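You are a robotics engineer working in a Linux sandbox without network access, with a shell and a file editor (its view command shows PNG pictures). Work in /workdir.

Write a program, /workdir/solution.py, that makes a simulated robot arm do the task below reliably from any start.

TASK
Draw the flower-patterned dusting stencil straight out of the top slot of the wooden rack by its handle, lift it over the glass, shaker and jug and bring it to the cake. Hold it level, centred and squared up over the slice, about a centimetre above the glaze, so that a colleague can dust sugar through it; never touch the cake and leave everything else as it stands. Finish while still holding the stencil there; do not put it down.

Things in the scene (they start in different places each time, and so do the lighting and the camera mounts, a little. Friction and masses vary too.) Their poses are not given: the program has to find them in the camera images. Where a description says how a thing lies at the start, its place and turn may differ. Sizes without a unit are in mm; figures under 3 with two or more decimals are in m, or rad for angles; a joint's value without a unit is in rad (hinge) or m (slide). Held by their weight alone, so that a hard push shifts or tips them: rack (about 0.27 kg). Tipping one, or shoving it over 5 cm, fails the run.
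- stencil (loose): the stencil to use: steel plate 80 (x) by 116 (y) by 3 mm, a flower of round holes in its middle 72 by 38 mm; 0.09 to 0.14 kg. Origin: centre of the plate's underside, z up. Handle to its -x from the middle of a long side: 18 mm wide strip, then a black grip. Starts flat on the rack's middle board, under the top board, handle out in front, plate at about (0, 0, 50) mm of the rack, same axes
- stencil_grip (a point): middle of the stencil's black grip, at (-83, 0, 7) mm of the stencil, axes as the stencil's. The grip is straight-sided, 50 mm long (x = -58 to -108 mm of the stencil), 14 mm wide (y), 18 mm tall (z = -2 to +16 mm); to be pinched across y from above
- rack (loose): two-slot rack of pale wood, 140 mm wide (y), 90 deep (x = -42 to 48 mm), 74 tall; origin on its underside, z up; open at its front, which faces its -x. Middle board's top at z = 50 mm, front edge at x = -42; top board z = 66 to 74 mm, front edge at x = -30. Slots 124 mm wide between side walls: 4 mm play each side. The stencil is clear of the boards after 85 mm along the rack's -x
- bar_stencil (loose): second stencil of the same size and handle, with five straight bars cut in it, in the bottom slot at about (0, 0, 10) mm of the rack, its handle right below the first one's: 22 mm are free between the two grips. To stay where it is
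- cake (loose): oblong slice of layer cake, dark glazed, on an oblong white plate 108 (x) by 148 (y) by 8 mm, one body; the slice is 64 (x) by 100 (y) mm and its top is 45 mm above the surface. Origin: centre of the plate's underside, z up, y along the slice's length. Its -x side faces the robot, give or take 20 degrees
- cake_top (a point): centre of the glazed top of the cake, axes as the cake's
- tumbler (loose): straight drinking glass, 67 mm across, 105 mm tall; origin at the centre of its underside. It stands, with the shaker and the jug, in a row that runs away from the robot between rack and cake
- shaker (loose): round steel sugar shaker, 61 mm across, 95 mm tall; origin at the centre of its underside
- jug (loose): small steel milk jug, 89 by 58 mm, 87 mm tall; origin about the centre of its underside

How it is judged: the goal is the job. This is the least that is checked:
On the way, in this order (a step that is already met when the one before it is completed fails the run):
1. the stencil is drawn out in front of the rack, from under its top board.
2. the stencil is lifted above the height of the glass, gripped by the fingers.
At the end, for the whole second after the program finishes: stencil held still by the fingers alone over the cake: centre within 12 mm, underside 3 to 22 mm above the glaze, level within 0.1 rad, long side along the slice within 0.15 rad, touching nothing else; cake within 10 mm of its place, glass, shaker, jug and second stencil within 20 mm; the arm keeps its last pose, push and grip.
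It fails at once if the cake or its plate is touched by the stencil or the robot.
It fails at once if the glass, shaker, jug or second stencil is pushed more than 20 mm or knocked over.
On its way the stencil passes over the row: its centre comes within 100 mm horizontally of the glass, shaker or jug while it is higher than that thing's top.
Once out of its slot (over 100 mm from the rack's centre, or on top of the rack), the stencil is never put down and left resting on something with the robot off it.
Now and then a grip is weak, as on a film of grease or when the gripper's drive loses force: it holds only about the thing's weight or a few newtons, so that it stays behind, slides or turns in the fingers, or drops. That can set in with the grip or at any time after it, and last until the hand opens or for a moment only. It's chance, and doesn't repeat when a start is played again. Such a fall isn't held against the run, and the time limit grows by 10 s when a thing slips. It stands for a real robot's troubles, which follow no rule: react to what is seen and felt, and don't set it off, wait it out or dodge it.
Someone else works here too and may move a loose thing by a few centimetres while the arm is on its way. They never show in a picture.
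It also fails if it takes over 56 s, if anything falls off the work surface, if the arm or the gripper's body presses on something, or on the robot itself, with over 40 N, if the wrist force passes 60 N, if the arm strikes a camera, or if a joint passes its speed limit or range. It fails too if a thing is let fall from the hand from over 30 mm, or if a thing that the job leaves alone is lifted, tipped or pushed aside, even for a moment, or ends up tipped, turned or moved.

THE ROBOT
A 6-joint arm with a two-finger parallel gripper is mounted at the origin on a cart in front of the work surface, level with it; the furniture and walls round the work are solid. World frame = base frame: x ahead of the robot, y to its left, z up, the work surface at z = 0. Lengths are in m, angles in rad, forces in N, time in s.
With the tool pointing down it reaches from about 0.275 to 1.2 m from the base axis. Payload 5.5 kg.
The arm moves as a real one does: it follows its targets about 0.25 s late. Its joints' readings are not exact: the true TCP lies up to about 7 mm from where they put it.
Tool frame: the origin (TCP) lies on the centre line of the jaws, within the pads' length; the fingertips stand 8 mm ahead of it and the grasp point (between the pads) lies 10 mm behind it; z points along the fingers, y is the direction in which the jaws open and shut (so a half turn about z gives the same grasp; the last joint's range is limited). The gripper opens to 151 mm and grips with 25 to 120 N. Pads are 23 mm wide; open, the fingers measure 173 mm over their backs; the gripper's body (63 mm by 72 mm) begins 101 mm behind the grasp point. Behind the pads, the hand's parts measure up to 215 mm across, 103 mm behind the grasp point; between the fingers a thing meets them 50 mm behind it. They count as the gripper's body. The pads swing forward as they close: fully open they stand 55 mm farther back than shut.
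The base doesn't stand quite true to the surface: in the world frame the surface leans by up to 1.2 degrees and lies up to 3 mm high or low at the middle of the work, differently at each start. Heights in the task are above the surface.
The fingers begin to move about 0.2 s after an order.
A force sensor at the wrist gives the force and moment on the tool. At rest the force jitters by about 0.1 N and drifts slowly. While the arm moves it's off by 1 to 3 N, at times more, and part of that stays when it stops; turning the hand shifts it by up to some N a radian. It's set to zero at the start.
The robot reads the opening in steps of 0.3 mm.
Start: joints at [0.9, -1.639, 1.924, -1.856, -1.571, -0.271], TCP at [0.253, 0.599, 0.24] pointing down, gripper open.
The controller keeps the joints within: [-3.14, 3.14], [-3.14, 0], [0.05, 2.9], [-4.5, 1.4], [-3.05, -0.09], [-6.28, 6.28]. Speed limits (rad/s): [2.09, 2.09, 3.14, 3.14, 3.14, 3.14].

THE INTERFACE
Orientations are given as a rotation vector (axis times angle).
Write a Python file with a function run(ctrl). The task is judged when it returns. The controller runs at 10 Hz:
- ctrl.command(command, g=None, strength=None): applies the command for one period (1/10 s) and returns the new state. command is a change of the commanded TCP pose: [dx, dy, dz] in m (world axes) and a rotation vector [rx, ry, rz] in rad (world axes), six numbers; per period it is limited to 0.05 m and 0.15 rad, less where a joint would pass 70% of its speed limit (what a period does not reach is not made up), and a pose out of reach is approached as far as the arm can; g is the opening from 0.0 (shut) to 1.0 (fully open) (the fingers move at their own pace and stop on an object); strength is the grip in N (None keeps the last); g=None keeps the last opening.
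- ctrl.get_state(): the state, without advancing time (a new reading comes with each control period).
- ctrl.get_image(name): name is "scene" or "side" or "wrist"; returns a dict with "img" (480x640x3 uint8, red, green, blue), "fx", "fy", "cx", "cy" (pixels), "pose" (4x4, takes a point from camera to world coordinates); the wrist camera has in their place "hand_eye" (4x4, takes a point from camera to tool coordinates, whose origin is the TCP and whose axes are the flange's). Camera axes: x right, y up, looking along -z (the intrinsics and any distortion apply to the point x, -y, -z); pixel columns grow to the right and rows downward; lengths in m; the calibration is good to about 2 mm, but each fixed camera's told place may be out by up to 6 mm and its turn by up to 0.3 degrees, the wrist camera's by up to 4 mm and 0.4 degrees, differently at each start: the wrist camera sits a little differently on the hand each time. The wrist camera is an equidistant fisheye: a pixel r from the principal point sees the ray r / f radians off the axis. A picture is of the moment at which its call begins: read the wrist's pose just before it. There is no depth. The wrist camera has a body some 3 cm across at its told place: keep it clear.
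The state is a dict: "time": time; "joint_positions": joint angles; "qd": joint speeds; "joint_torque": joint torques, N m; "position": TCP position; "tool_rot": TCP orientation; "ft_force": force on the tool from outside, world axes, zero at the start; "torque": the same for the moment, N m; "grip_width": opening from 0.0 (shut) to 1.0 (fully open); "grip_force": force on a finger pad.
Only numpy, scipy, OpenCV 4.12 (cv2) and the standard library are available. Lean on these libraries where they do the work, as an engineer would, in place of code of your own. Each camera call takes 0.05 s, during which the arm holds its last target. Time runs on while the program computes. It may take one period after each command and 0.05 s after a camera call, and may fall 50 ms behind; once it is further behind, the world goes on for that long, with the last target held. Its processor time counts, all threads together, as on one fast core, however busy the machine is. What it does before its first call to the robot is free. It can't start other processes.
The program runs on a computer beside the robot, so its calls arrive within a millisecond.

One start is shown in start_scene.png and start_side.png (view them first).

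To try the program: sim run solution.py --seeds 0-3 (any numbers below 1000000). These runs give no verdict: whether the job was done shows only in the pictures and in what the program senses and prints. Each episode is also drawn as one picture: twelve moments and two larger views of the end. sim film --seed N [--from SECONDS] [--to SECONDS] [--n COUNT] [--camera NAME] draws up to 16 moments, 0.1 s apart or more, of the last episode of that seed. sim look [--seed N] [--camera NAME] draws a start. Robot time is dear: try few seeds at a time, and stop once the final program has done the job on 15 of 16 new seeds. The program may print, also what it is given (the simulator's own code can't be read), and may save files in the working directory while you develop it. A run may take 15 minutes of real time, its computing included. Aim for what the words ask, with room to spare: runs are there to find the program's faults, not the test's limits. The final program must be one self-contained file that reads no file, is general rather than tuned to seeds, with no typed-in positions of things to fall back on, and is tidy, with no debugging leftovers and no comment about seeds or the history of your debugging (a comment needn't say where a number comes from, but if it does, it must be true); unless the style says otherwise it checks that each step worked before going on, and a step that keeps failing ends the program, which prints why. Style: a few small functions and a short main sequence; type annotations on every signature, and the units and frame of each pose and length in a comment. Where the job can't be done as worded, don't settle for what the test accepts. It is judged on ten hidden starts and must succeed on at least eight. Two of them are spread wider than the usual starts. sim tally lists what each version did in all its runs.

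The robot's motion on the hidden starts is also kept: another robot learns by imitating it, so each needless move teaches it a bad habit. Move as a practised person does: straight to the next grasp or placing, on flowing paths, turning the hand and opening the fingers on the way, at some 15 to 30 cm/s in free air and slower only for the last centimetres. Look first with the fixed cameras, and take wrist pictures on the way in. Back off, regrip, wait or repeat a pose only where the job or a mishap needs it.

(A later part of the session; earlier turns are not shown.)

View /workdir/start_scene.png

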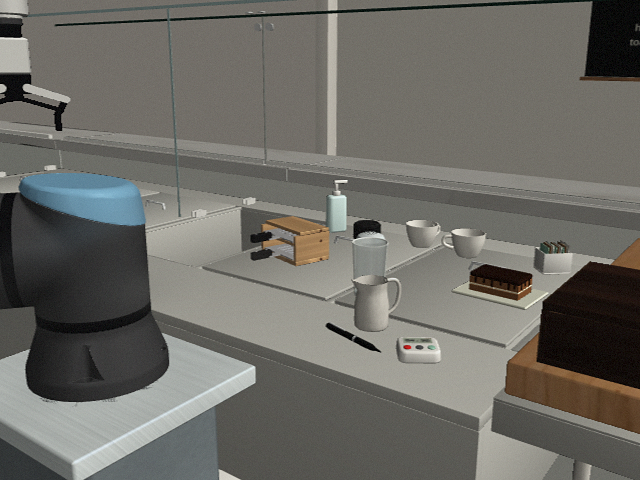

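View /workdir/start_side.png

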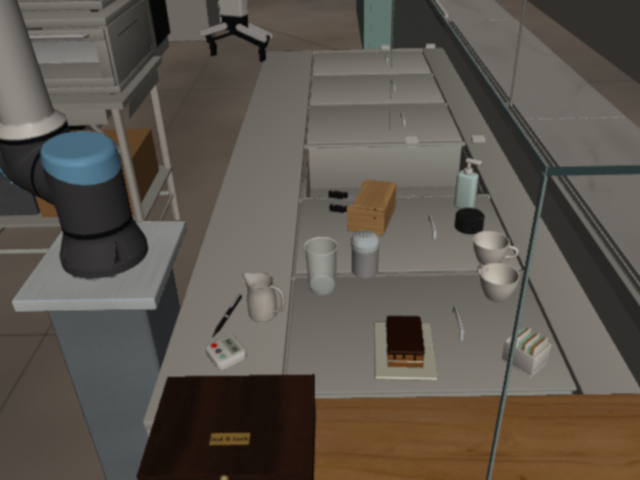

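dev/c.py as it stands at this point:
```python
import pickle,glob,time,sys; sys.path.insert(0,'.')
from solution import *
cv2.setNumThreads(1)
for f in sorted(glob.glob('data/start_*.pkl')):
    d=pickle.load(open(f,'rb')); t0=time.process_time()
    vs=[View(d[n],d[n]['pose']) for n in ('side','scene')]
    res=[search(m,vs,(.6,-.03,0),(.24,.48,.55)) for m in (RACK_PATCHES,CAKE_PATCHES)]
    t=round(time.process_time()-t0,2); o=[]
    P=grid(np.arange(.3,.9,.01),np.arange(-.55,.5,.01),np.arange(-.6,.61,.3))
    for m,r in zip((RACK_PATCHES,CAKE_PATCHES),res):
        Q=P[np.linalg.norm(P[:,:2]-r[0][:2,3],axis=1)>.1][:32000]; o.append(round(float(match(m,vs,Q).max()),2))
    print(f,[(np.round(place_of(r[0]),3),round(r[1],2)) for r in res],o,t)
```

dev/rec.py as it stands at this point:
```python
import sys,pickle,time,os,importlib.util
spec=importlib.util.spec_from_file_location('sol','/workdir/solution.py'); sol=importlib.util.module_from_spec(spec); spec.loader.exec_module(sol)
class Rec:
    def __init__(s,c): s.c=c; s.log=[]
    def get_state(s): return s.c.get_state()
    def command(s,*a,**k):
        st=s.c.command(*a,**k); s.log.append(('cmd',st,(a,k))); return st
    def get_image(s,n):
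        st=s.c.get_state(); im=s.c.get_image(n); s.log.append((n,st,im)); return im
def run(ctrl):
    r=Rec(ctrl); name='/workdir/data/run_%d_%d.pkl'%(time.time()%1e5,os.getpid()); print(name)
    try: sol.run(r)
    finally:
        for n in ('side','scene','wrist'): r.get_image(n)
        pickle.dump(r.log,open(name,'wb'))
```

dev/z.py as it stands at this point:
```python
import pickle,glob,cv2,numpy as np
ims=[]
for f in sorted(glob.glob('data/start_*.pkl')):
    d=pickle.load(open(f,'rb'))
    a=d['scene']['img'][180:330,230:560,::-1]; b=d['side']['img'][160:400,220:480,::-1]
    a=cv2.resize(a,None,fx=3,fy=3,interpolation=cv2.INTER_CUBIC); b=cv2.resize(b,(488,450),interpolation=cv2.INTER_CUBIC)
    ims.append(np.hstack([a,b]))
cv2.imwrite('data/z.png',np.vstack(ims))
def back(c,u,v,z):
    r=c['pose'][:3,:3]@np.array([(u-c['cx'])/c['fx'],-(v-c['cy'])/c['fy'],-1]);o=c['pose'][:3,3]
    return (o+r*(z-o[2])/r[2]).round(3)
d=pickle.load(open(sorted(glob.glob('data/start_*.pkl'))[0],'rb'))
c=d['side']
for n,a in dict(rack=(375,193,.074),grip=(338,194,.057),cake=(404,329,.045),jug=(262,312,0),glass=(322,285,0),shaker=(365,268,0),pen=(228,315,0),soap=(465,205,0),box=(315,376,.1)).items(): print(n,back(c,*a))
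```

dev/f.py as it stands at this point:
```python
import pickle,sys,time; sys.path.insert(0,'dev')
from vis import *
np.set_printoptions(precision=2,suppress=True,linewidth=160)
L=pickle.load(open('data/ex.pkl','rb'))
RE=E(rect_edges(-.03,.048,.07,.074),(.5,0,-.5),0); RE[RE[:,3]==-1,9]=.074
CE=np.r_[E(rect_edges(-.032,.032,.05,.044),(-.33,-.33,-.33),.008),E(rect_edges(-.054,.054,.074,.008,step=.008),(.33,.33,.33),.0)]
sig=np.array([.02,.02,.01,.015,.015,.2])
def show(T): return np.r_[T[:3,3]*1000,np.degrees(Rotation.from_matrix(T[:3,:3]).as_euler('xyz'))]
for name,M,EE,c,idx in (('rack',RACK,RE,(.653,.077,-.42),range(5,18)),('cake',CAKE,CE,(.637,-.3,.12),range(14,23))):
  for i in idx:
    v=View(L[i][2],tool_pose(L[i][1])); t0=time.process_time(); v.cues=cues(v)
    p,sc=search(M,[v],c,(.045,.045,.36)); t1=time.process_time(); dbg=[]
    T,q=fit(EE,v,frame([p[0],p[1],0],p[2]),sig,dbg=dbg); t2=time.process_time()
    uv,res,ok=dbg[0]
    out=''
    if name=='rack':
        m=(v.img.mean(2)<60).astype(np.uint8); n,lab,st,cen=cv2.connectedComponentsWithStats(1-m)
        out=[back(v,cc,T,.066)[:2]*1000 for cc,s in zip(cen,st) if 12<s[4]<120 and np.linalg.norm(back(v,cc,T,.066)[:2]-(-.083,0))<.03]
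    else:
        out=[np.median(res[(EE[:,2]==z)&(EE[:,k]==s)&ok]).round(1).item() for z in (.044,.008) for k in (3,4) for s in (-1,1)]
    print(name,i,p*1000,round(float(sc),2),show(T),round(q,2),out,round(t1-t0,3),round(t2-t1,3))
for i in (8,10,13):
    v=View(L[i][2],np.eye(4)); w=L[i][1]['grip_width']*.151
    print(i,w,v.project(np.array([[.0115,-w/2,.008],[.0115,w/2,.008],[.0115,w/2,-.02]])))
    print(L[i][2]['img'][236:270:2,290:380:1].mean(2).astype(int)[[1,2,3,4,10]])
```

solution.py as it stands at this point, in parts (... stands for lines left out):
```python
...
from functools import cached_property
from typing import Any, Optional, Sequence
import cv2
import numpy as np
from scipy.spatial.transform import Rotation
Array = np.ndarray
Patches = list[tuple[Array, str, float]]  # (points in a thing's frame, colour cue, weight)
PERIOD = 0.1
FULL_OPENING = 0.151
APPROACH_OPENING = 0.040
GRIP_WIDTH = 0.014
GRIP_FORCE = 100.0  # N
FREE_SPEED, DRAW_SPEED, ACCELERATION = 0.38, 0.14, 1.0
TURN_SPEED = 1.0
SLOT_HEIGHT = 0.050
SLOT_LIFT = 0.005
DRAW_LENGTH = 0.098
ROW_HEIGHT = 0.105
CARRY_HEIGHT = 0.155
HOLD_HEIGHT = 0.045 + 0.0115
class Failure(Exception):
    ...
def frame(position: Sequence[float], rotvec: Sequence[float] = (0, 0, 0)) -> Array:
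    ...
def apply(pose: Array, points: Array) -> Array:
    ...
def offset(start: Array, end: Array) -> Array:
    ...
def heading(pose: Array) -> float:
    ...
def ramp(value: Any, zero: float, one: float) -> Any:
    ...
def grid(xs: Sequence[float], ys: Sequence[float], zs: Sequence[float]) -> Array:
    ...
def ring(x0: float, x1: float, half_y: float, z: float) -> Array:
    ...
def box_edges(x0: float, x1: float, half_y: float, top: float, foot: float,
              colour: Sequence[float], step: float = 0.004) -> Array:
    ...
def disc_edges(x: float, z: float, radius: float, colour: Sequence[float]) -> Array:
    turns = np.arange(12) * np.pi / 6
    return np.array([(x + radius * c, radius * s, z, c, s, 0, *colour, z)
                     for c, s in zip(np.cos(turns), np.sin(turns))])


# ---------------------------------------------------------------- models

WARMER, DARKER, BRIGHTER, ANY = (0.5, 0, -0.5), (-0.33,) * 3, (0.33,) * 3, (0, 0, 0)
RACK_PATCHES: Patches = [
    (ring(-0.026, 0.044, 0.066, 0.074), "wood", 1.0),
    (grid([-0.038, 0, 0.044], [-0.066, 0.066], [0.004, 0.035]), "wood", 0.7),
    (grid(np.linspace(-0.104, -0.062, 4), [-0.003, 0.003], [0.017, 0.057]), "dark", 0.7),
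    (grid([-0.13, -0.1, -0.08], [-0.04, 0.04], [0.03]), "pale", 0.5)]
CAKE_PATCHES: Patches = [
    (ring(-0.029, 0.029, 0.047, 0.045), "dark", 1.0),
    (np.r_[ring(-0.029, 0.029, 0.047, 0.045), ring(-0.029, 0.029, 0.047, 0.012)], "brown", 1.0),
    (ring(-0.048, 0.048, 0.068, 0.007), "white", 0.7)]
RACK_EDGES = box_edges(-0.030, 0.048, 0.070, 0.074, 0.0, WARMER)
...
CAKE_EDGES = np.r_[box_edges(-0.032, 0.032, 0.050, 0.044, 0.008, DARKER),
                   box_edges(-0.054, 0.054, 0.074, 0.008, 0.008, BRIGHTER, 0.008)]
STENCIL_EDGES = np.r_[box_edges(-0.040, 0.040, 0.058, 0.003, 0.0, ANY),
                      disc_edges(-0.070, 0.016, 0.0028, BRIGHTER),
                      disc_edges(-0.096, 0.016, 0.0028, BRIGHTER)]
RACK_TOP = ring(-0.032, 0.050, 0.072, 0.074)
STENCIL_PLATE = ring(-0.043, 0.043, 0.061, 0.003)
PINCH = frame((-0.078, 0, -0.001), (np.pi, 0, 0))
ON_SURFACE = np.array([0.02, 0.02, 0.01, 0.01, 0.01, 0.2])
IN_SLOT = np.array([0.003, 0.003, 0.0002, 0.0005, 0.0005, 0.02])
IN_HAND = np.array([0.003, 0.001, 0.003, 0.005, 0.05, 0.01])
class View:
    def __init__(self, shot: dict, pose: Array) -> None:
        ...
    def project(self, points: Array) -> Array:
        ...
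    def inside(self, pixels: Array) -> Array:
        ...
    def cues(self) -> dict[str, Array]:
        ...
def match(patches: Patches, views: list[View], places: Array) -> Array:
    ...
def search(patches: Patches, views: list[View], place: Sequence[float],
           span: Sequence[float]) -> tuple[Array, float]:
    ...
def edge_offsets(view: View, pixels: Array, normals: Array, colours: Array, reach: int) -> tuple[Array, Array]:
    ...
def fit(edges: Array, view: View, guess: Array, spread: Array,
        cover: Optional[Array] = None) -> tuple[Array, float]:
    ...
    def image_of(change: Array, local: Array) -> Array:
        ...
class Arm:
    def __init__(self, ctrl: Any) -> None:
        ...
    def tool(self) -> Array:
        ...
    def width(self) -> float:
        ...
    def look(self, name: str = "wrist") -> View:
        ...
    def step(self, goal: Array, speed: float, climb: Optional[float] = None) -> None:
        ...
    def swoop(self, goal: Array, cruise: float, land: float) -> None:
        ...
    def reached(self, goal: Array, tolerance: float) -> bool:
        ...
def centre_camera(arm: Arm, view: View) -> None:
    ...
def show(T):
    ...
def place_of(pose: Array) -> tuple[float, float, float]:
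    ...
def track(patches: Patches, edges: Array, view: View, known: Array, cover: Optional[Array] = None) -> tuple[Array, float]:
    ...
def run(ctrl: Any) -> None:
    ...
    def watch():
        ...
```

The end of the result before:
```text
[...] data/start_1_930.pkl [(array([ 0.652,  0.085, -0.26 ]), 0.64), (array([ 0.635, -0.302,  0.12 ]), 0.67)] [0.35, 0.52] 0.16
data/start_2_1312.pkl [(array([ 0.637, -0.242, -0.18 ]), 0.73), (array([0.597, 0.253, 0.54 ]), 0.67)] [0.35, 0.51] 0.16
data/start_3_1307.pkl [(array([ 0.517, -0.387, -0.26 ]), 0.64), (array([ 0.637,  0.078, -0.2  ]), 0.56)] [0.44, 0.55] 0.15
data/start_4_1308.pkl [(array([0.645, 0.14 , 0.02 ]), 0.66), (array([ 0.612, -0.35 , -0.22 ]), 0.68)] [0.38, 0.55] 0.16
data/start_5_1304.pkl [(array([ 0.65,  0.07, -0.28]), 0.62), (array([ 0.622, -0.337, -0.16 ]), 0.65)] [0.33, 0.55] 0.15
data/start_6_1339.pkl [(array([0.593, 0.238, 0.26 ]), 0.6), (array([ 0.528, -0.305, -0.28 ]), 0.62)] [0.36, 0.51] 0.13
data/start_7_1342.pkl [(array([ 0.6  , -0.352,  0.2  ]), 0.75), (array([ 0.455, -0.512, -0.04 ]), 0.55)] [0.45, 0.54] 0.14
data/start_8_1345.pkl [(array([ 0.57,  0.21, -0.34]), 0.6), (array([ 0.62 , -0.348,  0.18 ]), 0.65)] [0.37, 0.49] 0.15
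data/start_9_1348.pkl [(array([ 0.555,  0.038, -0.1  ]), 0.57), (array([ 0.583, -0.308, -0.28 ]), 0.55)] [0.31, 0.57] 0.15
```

```bash
cd /workdir; python3 - <<'E'
s=open('solution.py').read()
s=s.replace('''    (ring(-0.048, 0.048, 0.068, 0.007), "white", 0.7)]''','''    (ring(-0.048, 0.048, 0.068, 0.007), "white", 0.7),
    *[(grid([side * 0.07], np.linspace(-0.08, 0.08, 5), [0.02]), "pale", 0.5) for side in (-1, 1)],
    *[(grid(np.linspace(-0.06, 0.06, 5), [side * 0.1], [0.02]), "pale", 0.5) for side in (-1, 1)]]''')
open('solution.py','w').write(s)
E
OMP_NUM_THREADS=1 python3 dev/c.py; sim run dev/rec.py --seeds 0
```

```text
data/start_0_931.pkl [(array([ 0.637, -0.232,  0.32 ]), 0.75), (array([ 0.642,  0.173, -0.16 ]), 0.64)] [0.32, 0.44] 0.2
data/start_10_1371.pkl [(array([ 0.645, -0.303, -0.2  ]), 0.74), (array([ 0.618,  0.068, -0.14 ]), 0.58)] [0.4, 0.48] 0.18
data/start_11_1374.pkl [(array([ 0.545, -0.285, -0.16 ]), 0.78), (array([ 0.673,  0.167, -0.12 ]), 0.67)] [0.4, 0.44] 0.18
data/start_12_1377.pkl [(array([ 0.587, -0.253,  0.3  ]), 0.71), (array([0.593, 0.207, 0.44 ]), 0.63)] [0.3, 0.42] 0.18
data/start_13_1385.pkl [(array([ 0.582,  0.117, -0.32 ]), 0.59), (array([ 0.608, -0.358, -0.4  ]), 0.59)] [0.33, 0.4] 0.2
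data/start_1_930.pkl [(array([ 0.652,  0.085, -0.26 ]), 0.64), (array([ 0.635, -0.303,  0.12 ]), 0.76)] [0.35, 0.44] 0.19
data/start_2_1312.pkl [(array([ 0.637, -0.242, -0.18 ]), 0.73), (array([ 0.582,  0.222, -0.78 ]), 0.61)] [0.35, 0.45] 0.19
data/start_3_1307.pkl [(array([ 0.517, -0.387, -0.26 ]), 0.64), (array([ 0.638,  0.08 , -0.56 ]), 0.64)] [0.44, 0.48] 0.18
data/start_4_1308.pkl [(array([0.645, 0.14 , 0.02 ]), 0.66), (array([ 0.613, -0.328, -0.12 ]), 0.68)] [0.38, 0.44] 0.19
data/start_5_1304.pkl [(array([ 0.65,  0.07, -0.28]), 0.62), (array([ 0.617, -0.33 ,  0.3  ]), 0.68)] [0.33, 0.42] 0.19
data/start_6_1339.pkl [(array([0.593, 0.238, 0.26 ]), 0.6), (array([ 0.528, -0.302, -0.2  ]), 0.71)] [0.36, 0.45] 0.18
data/start_7_1342.pkl [(array([ 0.6  , -0.352,  0.2  ]), 0.75), (array([0.628, 0.143, 0.4  ]), 0.63)] [0.45, 0.41] 0.16
data/start_8_1345.pkl [(array([ 0.57,  0.21, -0.34]), 0.6), (array([ 0.613, -0.317,  0.16 ]), 0.65)] [0.37, 0.38] 0.19
data/start_9_1348.pkl [(array([ 0.555,  0.038, -0.1  ]), 0.57), (array([ 0.588, -0.302, -0.4  ]), 0.69)] [0.31, 0.39] 0.19
seed 0: ran (12.0 s, 0.15 s of it while the program computed)
  peaks (forces smoothed over 0.04 s; joint_speed as a share of its limit): {'wrist_N': 8.85, 'joint_speed': 0.32}
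  printed:
    /workdir/data/run_21690_1561.pkl
    [651.7  85.    0.    0.    0.  -14.9] 0.6350511312484741 [ 635.  -303.3    0.     0.     0.     6.9] 0.7606427669525146
    cam 3.17 1.19 0.0
    cam 2.19 2.14 -0.0005722850323091683
    cam 2.16 2.19 -0.0005865859746955465
    cam 2.19 2.17 -0.0005779475795469837
    cam 2.14 2.2 -0.0005864052510917153
    cam 2.18 2.15 -0.0005698331769424249
    2.15 [460.22 285.01 181.38] [648.9  76.1   5.7   0.   -0.5 -19.2] 0.9 [-2.7 -1.9 50.  -0.   0.   0.5] 0.27
    2.3 [480.32 254.14 177.6 ] [648.5  77.3   6.9   0.   -0.2 -19.4] 0.82 [-2.7 -0.7 50.  -0.  -0.   0.4] 0.26
    2.45 [498.51 224.83 173.94] [648.1  78.1   7.9   0.    0.  -19.6] 0.76 [-2.7 -0.1 50.   0.   0.   0.2] 0.25
    2.6 [514.65 198.18 170.41] [648.1  78.7   8.5   0.2   0.2 -19.6] 0.75 [-2.6  0.1 50.   0.   0.   0.2] 0.26
    2.75 [528.97 174.76 167.69] [648.3  78.4   8.   -0.    0.2 -19.7] 0.77 [ 0.8 -0.1 50.   0.  -0.   0.5] 0.39
    2.9 [541.43 154.66 166.14] [648.6  78.2   7.3   0.1   0.1 -19.6] 0.96 [ 0.4  0.5 50.  -0.  -0.   0.6] 0.42
    3.05 [552.5  137.8  165.17] [648.5  78.3   7.3   0.1   0.1 -19.6] 0.97 [ 0.2  0.7 50.   0.   0.   0.7] 0.41
    3.2 [561.79 124.18 159.46] [648.5  78.3   7.4   0.    0.1 -19.6] 0.97 [ 0.1  0.9 50.   0.   0.   0.7] 0.41
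    3.35 [568.85 114.02 145.55] [648.5  78.3   7.7   0.1   0.  -19.5] 0.98 [ 0.1  1.1 50.   0.   0.   0.7] 0.41
    3.5 [572.81 108.32 126.11] [648.6  78.2   7.9   0.1   0.  -19.5] 0.96 [ 0.2  1.  50.   0.   0.   0.7] 0.4
    3.65 [574.49 105.8  107.12] [648.6  78.2   7.9   0.2   0.  -19.5] 0.96 [ 0.1  0.9 50.   0.   0.   0.6] 0.4
    3.8 [575.04 104.8   91.29] [648.8  78.2   8.1   0.2   0.  -19.5] 0.97 [ 0.   1.  50.   0.   0.   0.7] 0.4
    3.95 [575.21 104.4   78.94] [648.9  78.2   8.2   0.2  -0.  -19.5] 0.96 [ 0.1  1.  50.   0.   0.   0.7] 0.39
    4.1 [575.27 104.23  69.57] [648.9  78.2   8.2   0.3  -0.  -19.5] 0.96 [ 0.1  1.  50.   0.   0.   0.7] 0.39
    4.25 [575.28 104.17  63.04] [648.9  78.2   8.2   0.3   0.  -19.5] 0.96 [ 0.1  1.  50.   0.   0.   0.7] 0.38
    4.4 [575.33 104.08  59.57] [648.9  78.2   8.2   0.3   0.  -19.5] 0.95 [ 0.1  1.  50.   0.   0.   0.7] 0.37
    4.55 [575.35 104.04  58.07] [648.9  78.2   8.2   0.3   0.  -19.5] 0.97 [ 0.1  0.9 50.   0.   0.   0.7] 0.37
    4.7 0.0399 0.0 [ 0.02 -0.57 -0.06]
    4.8 0.0399 0.0 [ 0.15 -0.53 -0.29]
    4.9 0.0257 0.0 [ 0.19 -0.52 -0.29]
    5.0 0.0109 59.95257081748619 [-1.75 -0.68  8.07]
    5.1 [575.66 104.06  57.9 ] 8.1 103 [ 1.85 -1.2   3.7 ] [ 0.5 -0.3  1.6  0.   0.6  0.2] 0.41
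    5.25 [570.07 105.83  59.09] 8.1 104 [ 0.87 -2.03 -1.15] [ 0.6 -0.3  1.9  0.   0.5  0.2] 0.33
    5.4 [560.43 109.26  60.75] 8.1 104 [ 0.26 -0.02 -2.35] [ 0.6 -0.2  2.3  0.   0.4  0.2] 0.34
    5.55 [548.45 113.55  61.62] 8.1 104 [ 0.63 -0.18 -0.35] [ 0.7 -0.2  2.4  0.   0.2  0.3] 0.38
    5.7 [535.65 118.1   62.  ] 8.1 104 [ 0.66 -1.14 -1.05] [ 0.7 -0.2  2.7  0.   0.1  0.3] 0.4
    5.85 [522.59 122.74  62.15] 8.1 104 [ 0.89 -0.74 -1.71] [ 0.9 -0.5  4.1 -0.  -1.   0.1] 0.46
    6.0 [509.63 127.36  62.29] 8.1 104 [ 1.32  0.3  -0.74] [ 0.7 -0.1  2.5  0.   0.1  0.3] 0.47
    6.15 [497.78 131.52  62.51] 8.1 104 [-0.16 -0.11 -1.65] [ 0.7 -0.2  2.4  0.1  0.2  0.2] 0.72
    6.3 [489.69 134.33  67.88] 8.1 104 [-0.81 -1.04 -2.55] [ 0.7 -0.2  2.5  0.   0.2  0.3] 0.61
    6.45 [485.74 135.78  81.43] 8.1 104 [-0.02  0.   -2.46] [ 0.7 -0.2  2.6  0.1  0.1  0.2] 0.68
    6.6 [484.3  136.37 100.17] 8.1 104 [-0.29 -1.08 -1.92] [ 1.  -0.4  3.6 -0.  -0.1  0.3] 0.67
    6.75 [483.78 136.2  119.33] 8.1 104 [-0.02 -0.09 -1.61] [ 1.8 -0.9  6.1 -0.  -1.1 -0.1] 0.59
       cake [ 634.  -302.8    0.5   -0.     0.     7.2] 0.03
    6.9 [484.47 130.91 138.6 ] 8.1 104 [-0.56  0.67  0.61] [ 0.7 -0.1  2.5  0.1  0.1  0.2] 0.71
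       cake [ 631.3 -302.8    2.6   -0.    -0.     5.2] 0.08
    7.05 [486.81 117.23 156.24] 8.1 104 [-0.1   0.22 -0.33] [ 0.7 -0.1  2.5  0.   0.2  0.3] 0.69
       cake [ 640.5 -298.5    4.5   -0.1   -0.1    9. ] 0.2
    7.2 [490.92  93.98 170.28] 8.1 104 [-0.63  1.2  -0.46] [ 0.7 -0.1  2.5  0.1  0.2  0.3] 0.72
       cake [ 640.1 -303.5   -0.4   -0.1   -0.4    9. ] 0.4
    7.35 [496.39  62.76 178.3 ] 8.1 104 [1.26 0.39 0.35] [ 0.7 -0.1  2.5  0.1  0.1  0.3] 0.74
       cake [ 639.9 -304.5   -3.5   -0.    -0.     9.3] 0.61
    7.5 [502.41  27.56 180.46] 8.1 104 [-0.25  1.17 -0.53] [ 0.6 -0.2  2.8  0.  -0.2  0.2] 0.75
       cake [ 640.  -306.1   -3.7    0.2   -0.2    9.2] 0.77
    7.65 [508.58  -9.08 179.24] 8.1 104 [-1.25 -0.19 -1.68] [ 0.7 -0.1  2.5  0.1  0.1  0.3] 0.75
       cake [ 640.  -306.2   -4.1    0.3   -0.2    9.2] 0.79
    7.8 [515.03 -46.17 176.66] 8.1 104 [ 0.37  1.47 -0.97] [ 0.7 -0.1  2.4  0.1  0.3  0.3] 0.76
       cake [ 639.7 -305.1   -3.3    0.2   -0.2    9.2] 0.83
    7.95 [521.67 -83.43 173.49] 8.1 104 [-0.81  0.94 -0.47] [ 0.7 -0.1  2.4  0.1  0.2  0.3] 0.78
       cake [ 639.3 -303.5   -1.9   -0.    -0.2    9.2] 0.94
    8.1 [ 528.33 -120.7   169.98] 8.1 104 [ 0.16  0.32 -0.56] [ 0.7 -0.1  2.6  0.1  0.1  0.2] 0.65
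       cake [ 639.2 -303.4   -2.2    0.3   -0.1    9.2] 0.86
    8.25 [ 534.57 -156.28  166.19] 8.1 104 [ 0.42 -0.84 -1.44] [ 0.6 -0.2  2.6  0.1 -0.   0.3] 0.72
       cake [ 638.9 -302.6   -1.4    0.3   -0.2    9.2] 0.68
    8.4 [ 540.22 -188.9   162.51] 8.1 104 [ 0.02 -0.34 -0.04] [ 0.7 -0.1  2.4  0.   0.2  0.3] 0.79
       cake [ 638.9 -301.8   -1.5    0.5   -0.1    9.1] 0.59
    8.55 [ 545.25 -218.2   159.12] 8.1 104 [ 0.5  -0.56 -1.79] [ 0.7 -0.1  2.6  0.1  0.1  0.2] 0.8
       cake [ 638.8 -301.3   -1.6    0.5   -0.1    9.1] 0.43
    8.7 [ 549.66 -243.86  156.89] 8.1 104 [ 0.01 -1.2  -0.99] [ 0.7 -0.1  2.4  0.1  0.2  0.3] 0.79
       cake [ 638.7 -300.8   -1.2    0.5   -0.1    9. ] 0.32
    8.85 [ 553.41 -265.84  155.75] 8.1 104 [-0.8   0.32 -2.34] [ 0.7 -0.1  2.5  0.1  0.2  0.3] 0.79
       cake [ 638.9 -300.5   -2.9    0.    -0.     9.1] 0.11
    9.0 [ 556.6  -284.08  154.99] 8.1 104 [-0.05 -1.23  0.25] [ 0.6 -0.1  2.6  0.1  0.1  0.2] 0.7
       cake [ 639.2 -303.4   -2.2    0.     0.     9.2] 0.0
    9.15 [ 559.17 -298.44  149.39] 8.1 104 [ 0.85 -0.32  0.21] [ 0.7 -0.1  2.4  0.1  0.2  0.3] 0.73
       cake [ 639.2 -303.4   -2.2    0.     0.     9.2] 0.0
    9.3 [ 560.84 -308.02  135.58] 8.1 104 [ 0.13 -0.97 -1.18] [ 0.7 -0.1  2.5  0.1  0.1  0.3] 0.73
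       cake [ 639.2 -303.4   -2.2    0.     0.     9.2] 0.0
    9.45 [ 561.64 -312.9   117.  ] 8.1 104 [ 0.25 -0.29 -0.37] [ 0.6 -0.1  2.4  0.1  0.2  0.2] 0.73
       cake [ 601.7 -309.6    0.6   -0.     0.     9. ] 0.01
    9.6 [ 561.92 -314.9    99.24] 8.1 104 [ 1.4  -1.15  0.04] [ 0.6 -0.1  2.4  0.1  0.2  0.2] 0.72
       cake [ 639.2 -303.4   -2.2    0.     0.     9.2] 0.0
    9.75 [ 561.97 -315.63   84.53] 8.1 104 [ 0.2  -0.81 -1.46] [ 0.7 -0.1  2.6  0.1  0.3  0.2] 0.72
       cake [ 609.3 -310.    -0.     0.    -0.    12.8] 0.01
    9.9 [ 562.   -315.86   73.11] 8.1 104 [-0.58  0.08 -1.56] [ 1.5  0.7  5.5  0.2 -0.6  0.5] 0.68
       cake [ 626.3 -300.7   -0.2   -0.     0.    10.2] 0.06
    10.05 [ 561.95 -315.89   64.42] 8.1 104 [-0.13  0.7  -1.81] [ 2.2 -1.   6.7 -0.2 -0.8 -0.1] 0.68
       cake [ 639.5 -303.3   -2.2   -0.    -0.     9.3] 0.13
    10.2 [ 561.91 -315.88   58.72] 8.1 104 [ 0.14  0.15 -1.86] [ 0.6 -0.1  2.1  0.1  0.3  0.3] 0.75
       cake [ 639.5 -303.3   -2.2   -0.    -0.     9.3] 0.13
    10.35 [ 561.94 -315.93   55.86] 8.1 104 [ 0.3  -0.71 -1.51] [ 0.6 -0.1  2.1  0.1  0.3  0.3] 0.82
       cake [ 639.5 -303.3   -2.2    0.    -0.     9.2] 0.13
    10.5 [ 561.94 -315.9    54.59] 8.1 104 [ 0.36 -0.09 -1.06] [ 0.6 -0.1  2.1  0.1  0.3  0.2] 0.85
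       cake [ 638.8 -299.    -1.9   -0.     0.     9.3] 0.23
seed 0 drawn, picture: /workdir/pics/film_16_0.png
1 run
```

View /workdir/pics/film_16_0.png

```bash
cd /workdir; cat > dev/v.py <<'E'
import pickle,sys,cv2,numpy as np
L=pickle.load(open(sys.argv[1],'rb')); ts=[float(t) for t in sys.argv[2:]]
W=[l for l in L if l[0]=='wrist']; ims=[]
for t in ts:
    l=min(W,key=lambda l:abs(l[1]['time']-t)); im=cv2.resize(l[2]['img'][0:340,150:520,::-1],None,fx=1.7,fy=1.7,interpolation=cv2.INTER_CUBIC)
    cv2.putText(im,'%.2f'%l[1]['time'],(5,20),0,.7,(0,255,255),2); ims.append(im)
while len(ims)%3: ims.append(ims[0]*0)
cv2.imwrite('data/z.png',np.vstack([np.hstack(ims[i:i+3]) for i in range(0,len(ims),3)]))
E
python3 dev/v.py data/run_21690_1561.pkl 4.55 5.1 5.85 6.75 8.1 8.7 9.3 9.9 11
```

View /workdir/data/z.png

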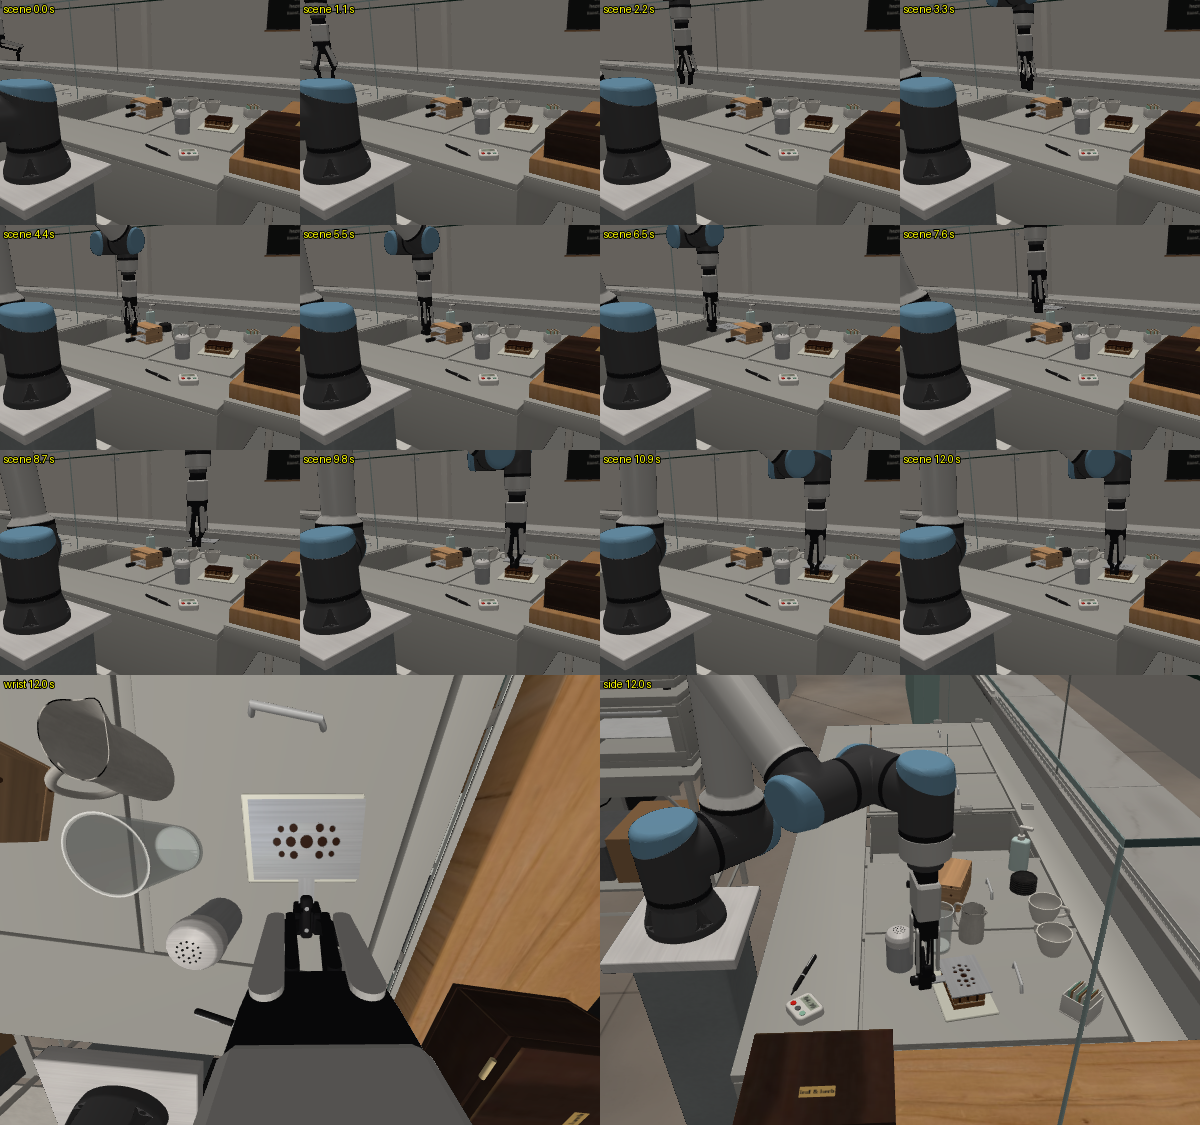

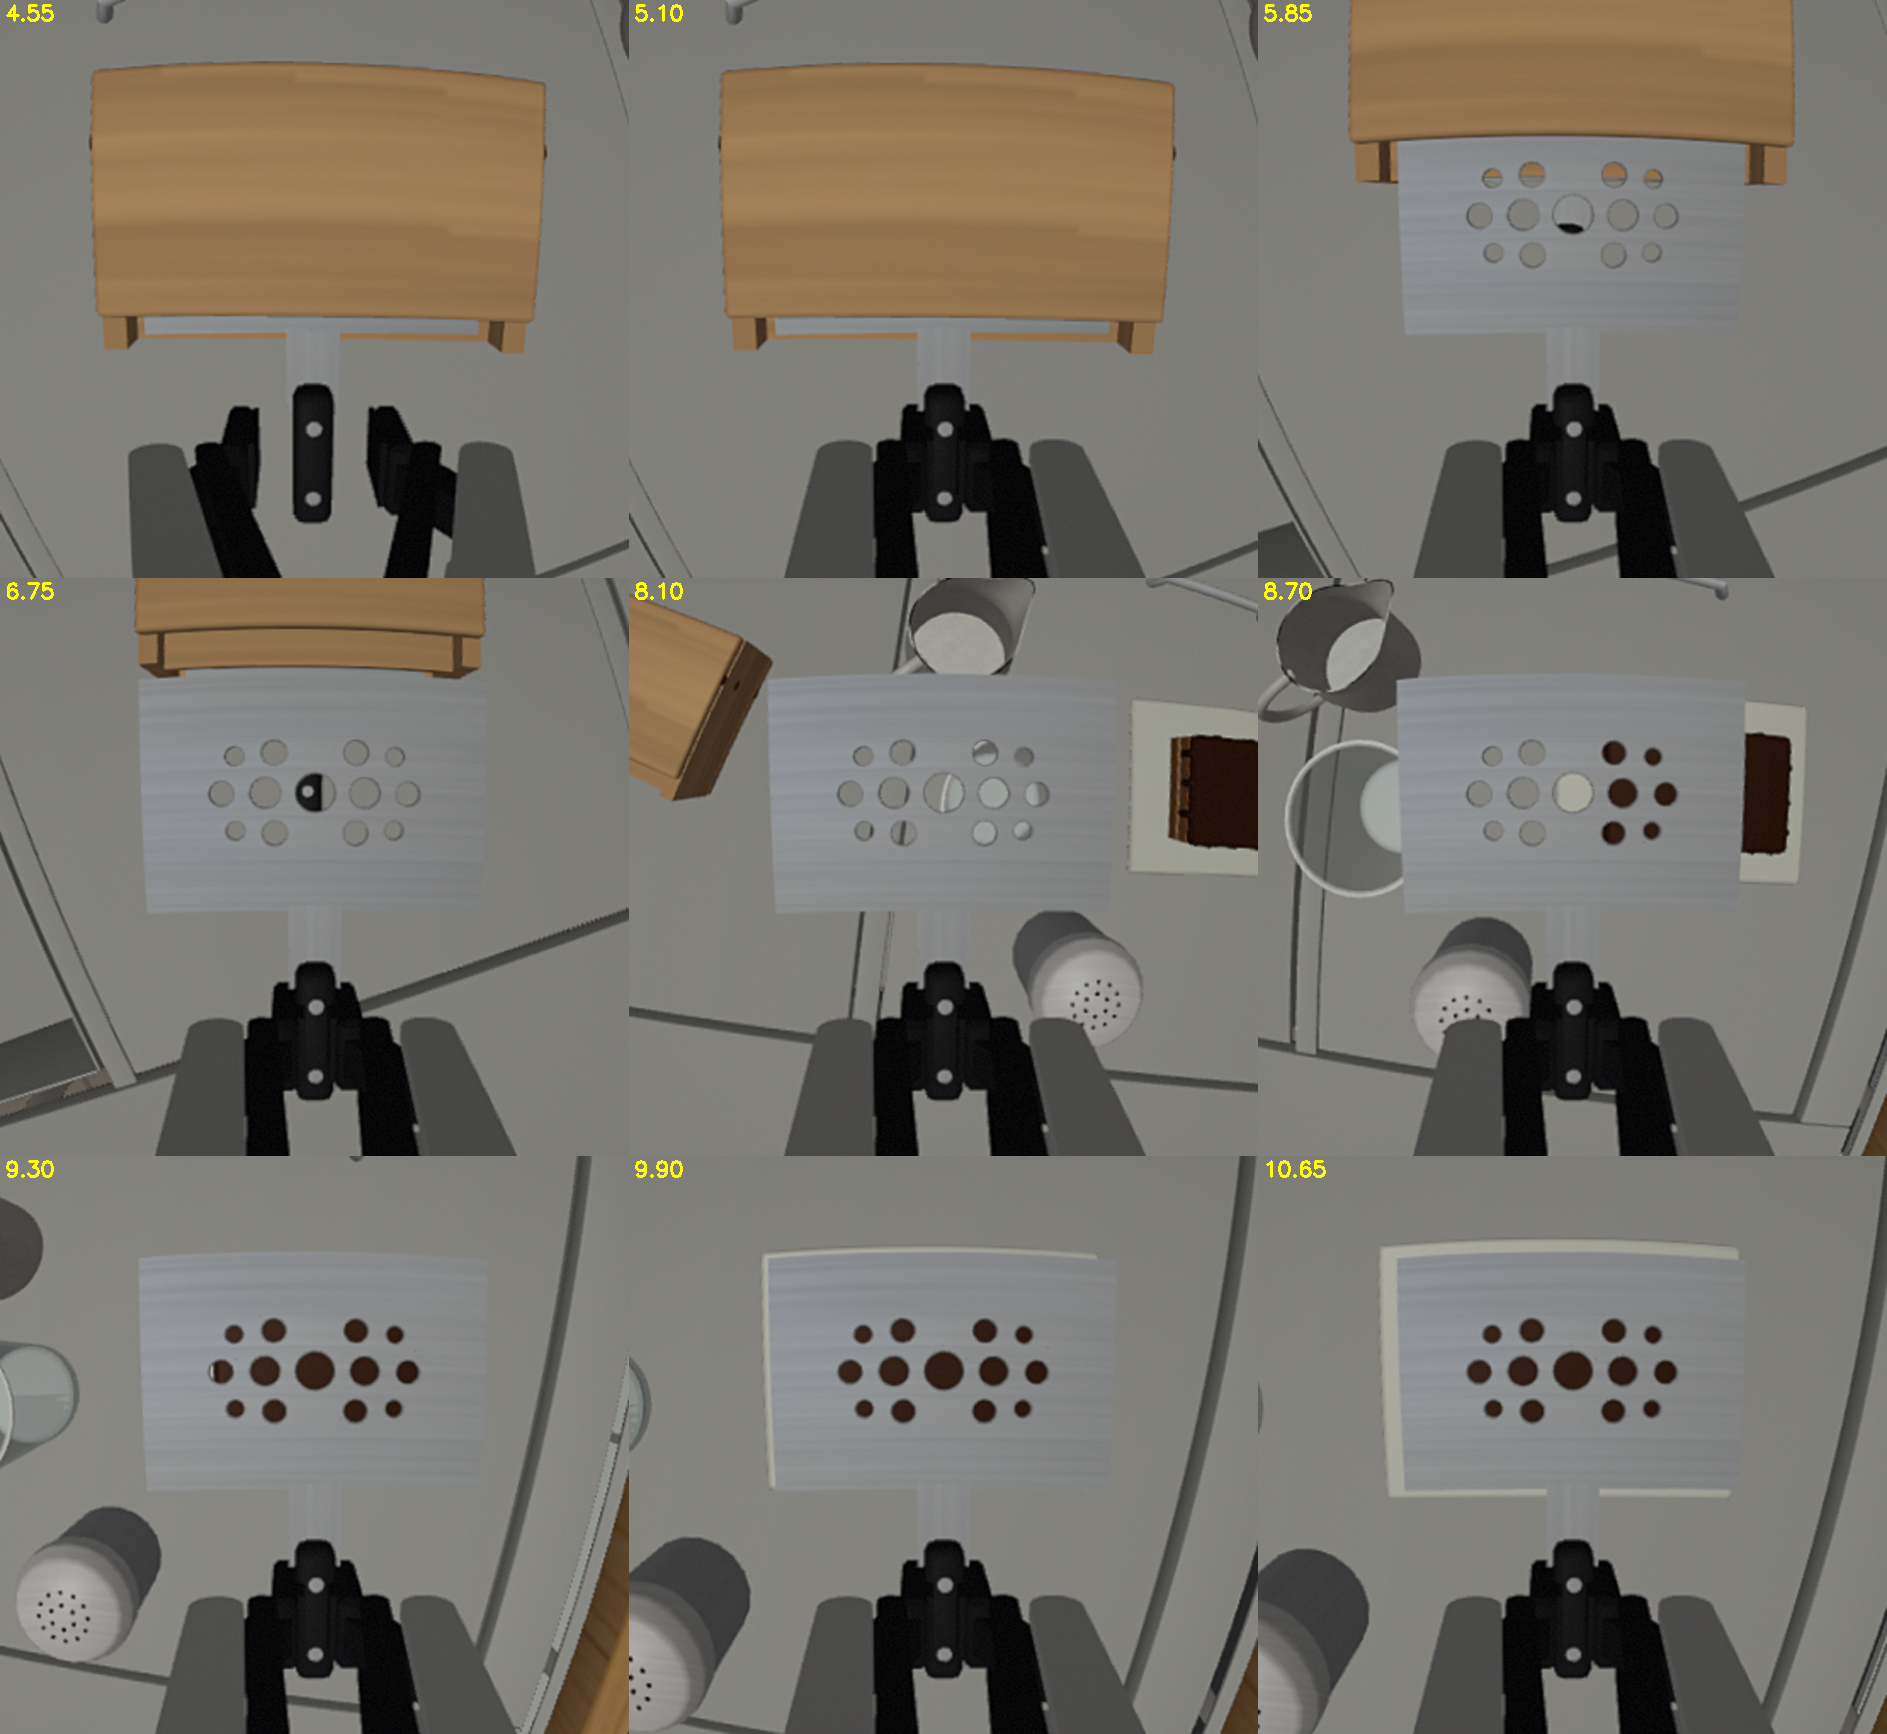

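```bash
cd /workdir; cat > dev/cal.py <<'E'
import pickle,sys; sys.path.insert(0,'.')
from solution import *
from scipy.optimize import least_squares
np.set_printoptions(suppress=True,precision=2,linewidth=200)
L=pickle.load(open('data/ex.pkl','rb'))
def V(l): return View(l[2],frame(l[1]['position'],l[1]['tool_rot'])@l[2]['hand_eye'])
def bundle(views,edges,T0,build,p0,names):
    obs=[]
    for v in views:
        T,q=fit(edges,v,T0,ON_SURFACE); T,q=fit(edges,v,T,ON_SURFACE)
        eye=apply(np.linalg.inv(T),v.pose[:3,3]); P=edges[:,:3].copy(); N=edges[:,3:6]
        foot=((eye-P)*N).sum(1)>0; P[:,2]=np.where(foot,edges[:,9],P[:,2])
        px=v.project(apply(T,P)); al=v.project(apply(T,P+1e-3*np.cross(N,(0,0,1))))-px
        n=al[:,::-1]*(1,-1)/np.linalg.norm(al,axis=1)[:,None]; n*=np.sign(((v.project(apply(T,P+1e-3*N))-px)*n).sum(1))[:,None]
        off,ok=edge_offsets(v,px,n,edges[:,6:9],3); obs.append((v,P,foot,px+n*off[:,None],n,ok&v.inside(px)))
    def res(x):
        T=T0@frame(x[:3]/1000,x[3:6]/1000); r=[x[6:9]/4*.5]
        for v,P,foot,m,n,ok in obs:
            w=View({'img':0,'fx':v.focal,'cx':v.centre[0],'cy':v.centre[1],'hand_eye':0},v.pose@frame((0,0,0),x[6:9]/1000))
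            r.append(((w.project(apply(T,build(P,foot,x[9:]/1000)))-m)*n).sum(1)[ok])
        return np.concatenate(r+[x[9:]*.05])
    s=least_squares(res,np.zeros(9+len(names)),loss='cauchy',f_scale=.4)
    print(show(T0@frame(s.x[:3]/1000,s.x[3:6]/1000)),s.x[6:9],dict(zip(names,s.x[9:].round(2).tolist())),np.median(np.abs(s.fun)))
def cb(P,foot,p):
    N=CAKE_EDGES[:,3:6]; sl=CAKE_EDGES[:,2]>.02; P=P.copy()
    P+=N*np.where(sl,np.where(foot,p[0],np.where(N[:,0]!=0,p[1],p[2])),np.where(N[:,0]!=0,p[3],p[4]))[:,None]
    P[:,2]+=np.where(sl&~foot,p[5],0)+np.where(~sl&foot,p[6],0); return P
bundle([V(l) for l in L[15:]],CAKE_EDGES,frame((.6385,-.302,-.002),(0,0,.16)),cb,0,['sponge','gx','gy','px','py','gz','pfoot'])
def rb(P,foot,p):
    N=RACK_EDGES[:,3:6]; return P+N*np.where(N[:,0]!=0,p[0],p[1])[:,None]
bundle([V(l) for l in L[5:16]],RACK_EDGES,frame((.6485,.078,.008),(0,0,-.341)),rb,0,['x','y'])
R=pickle.load(open('data/run_21690_1561.pkl','rb')); v=V(R[-1])
tool=frame(R[-1][1]['position'],R[-1][1]['tool_rot'])
S,q=fit(STENCIL_EDGES,v,tool@np.linalg.inv(PINCH),IN_HAND*3); S,q=fit(STENCIL_EDGES,v,S,IN_HAND); print(q,show(PINCH@np.linalg.inv(tool)@S))
xs=np.arange(-.12,.05,.0002); ys=np.arange(-.065,.065,.0002); G=np.stack(np.meshgrid(xs,ys,[.003],indexing='ij'),-1)[:,:,0]
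o=cv2.remap(v.image,v.project(apply(S,G)).astype(np.float32),None,1)
n,lab,st,c=cv2.connectedComponentsWithStats((o.mean(2)<90).astype(np.uint8))
for s,cc in zip(st[1:],c[1:]): print(round(cc[1]*.2-120,1),round(cc[0]*.2-65,1),round((s[4]/np.pi)**.5*.2,2))
E
python3 dev/cal.py
```

```text
[ 639.7 -302.     5.     0.4   -0.4    9.3] [ 2.67 -6.52 -0.08] {'sponge': -1.17, 'gx': -0.21, 'gy': -0.24, 'px': -1.13, 'py': -1.16, 'gz': -0.83, 'pfoot': -2.96} 0.11081378045342488
[650.   77.3   8.5   0.3  -0.6 -19.4] [ 3.69 -1.27  0.72] {'x': -0.19, 'y': -0.09} 0.09618888146276333
0.8333333333333334 [ 0.6 -0.8  1.2  0.4  0.3  0.2]
-96.9 -4.0 38.41
-13.4 13.5 3.95
-13.4 -13.4 3.98
-12.4 -26.4 2.98
-12.4 26.5 2.95
0.0 0.0 6.47
0.1 -16.4 4.95
0.0 16.5 4.95
0.0 -30.8 3.99
0.0 31.0 3.97
12.5 -26.4 2.96
13.5 -13.4 4.02
13.5 13.5 3.99
12.5 26.5 2.99
```

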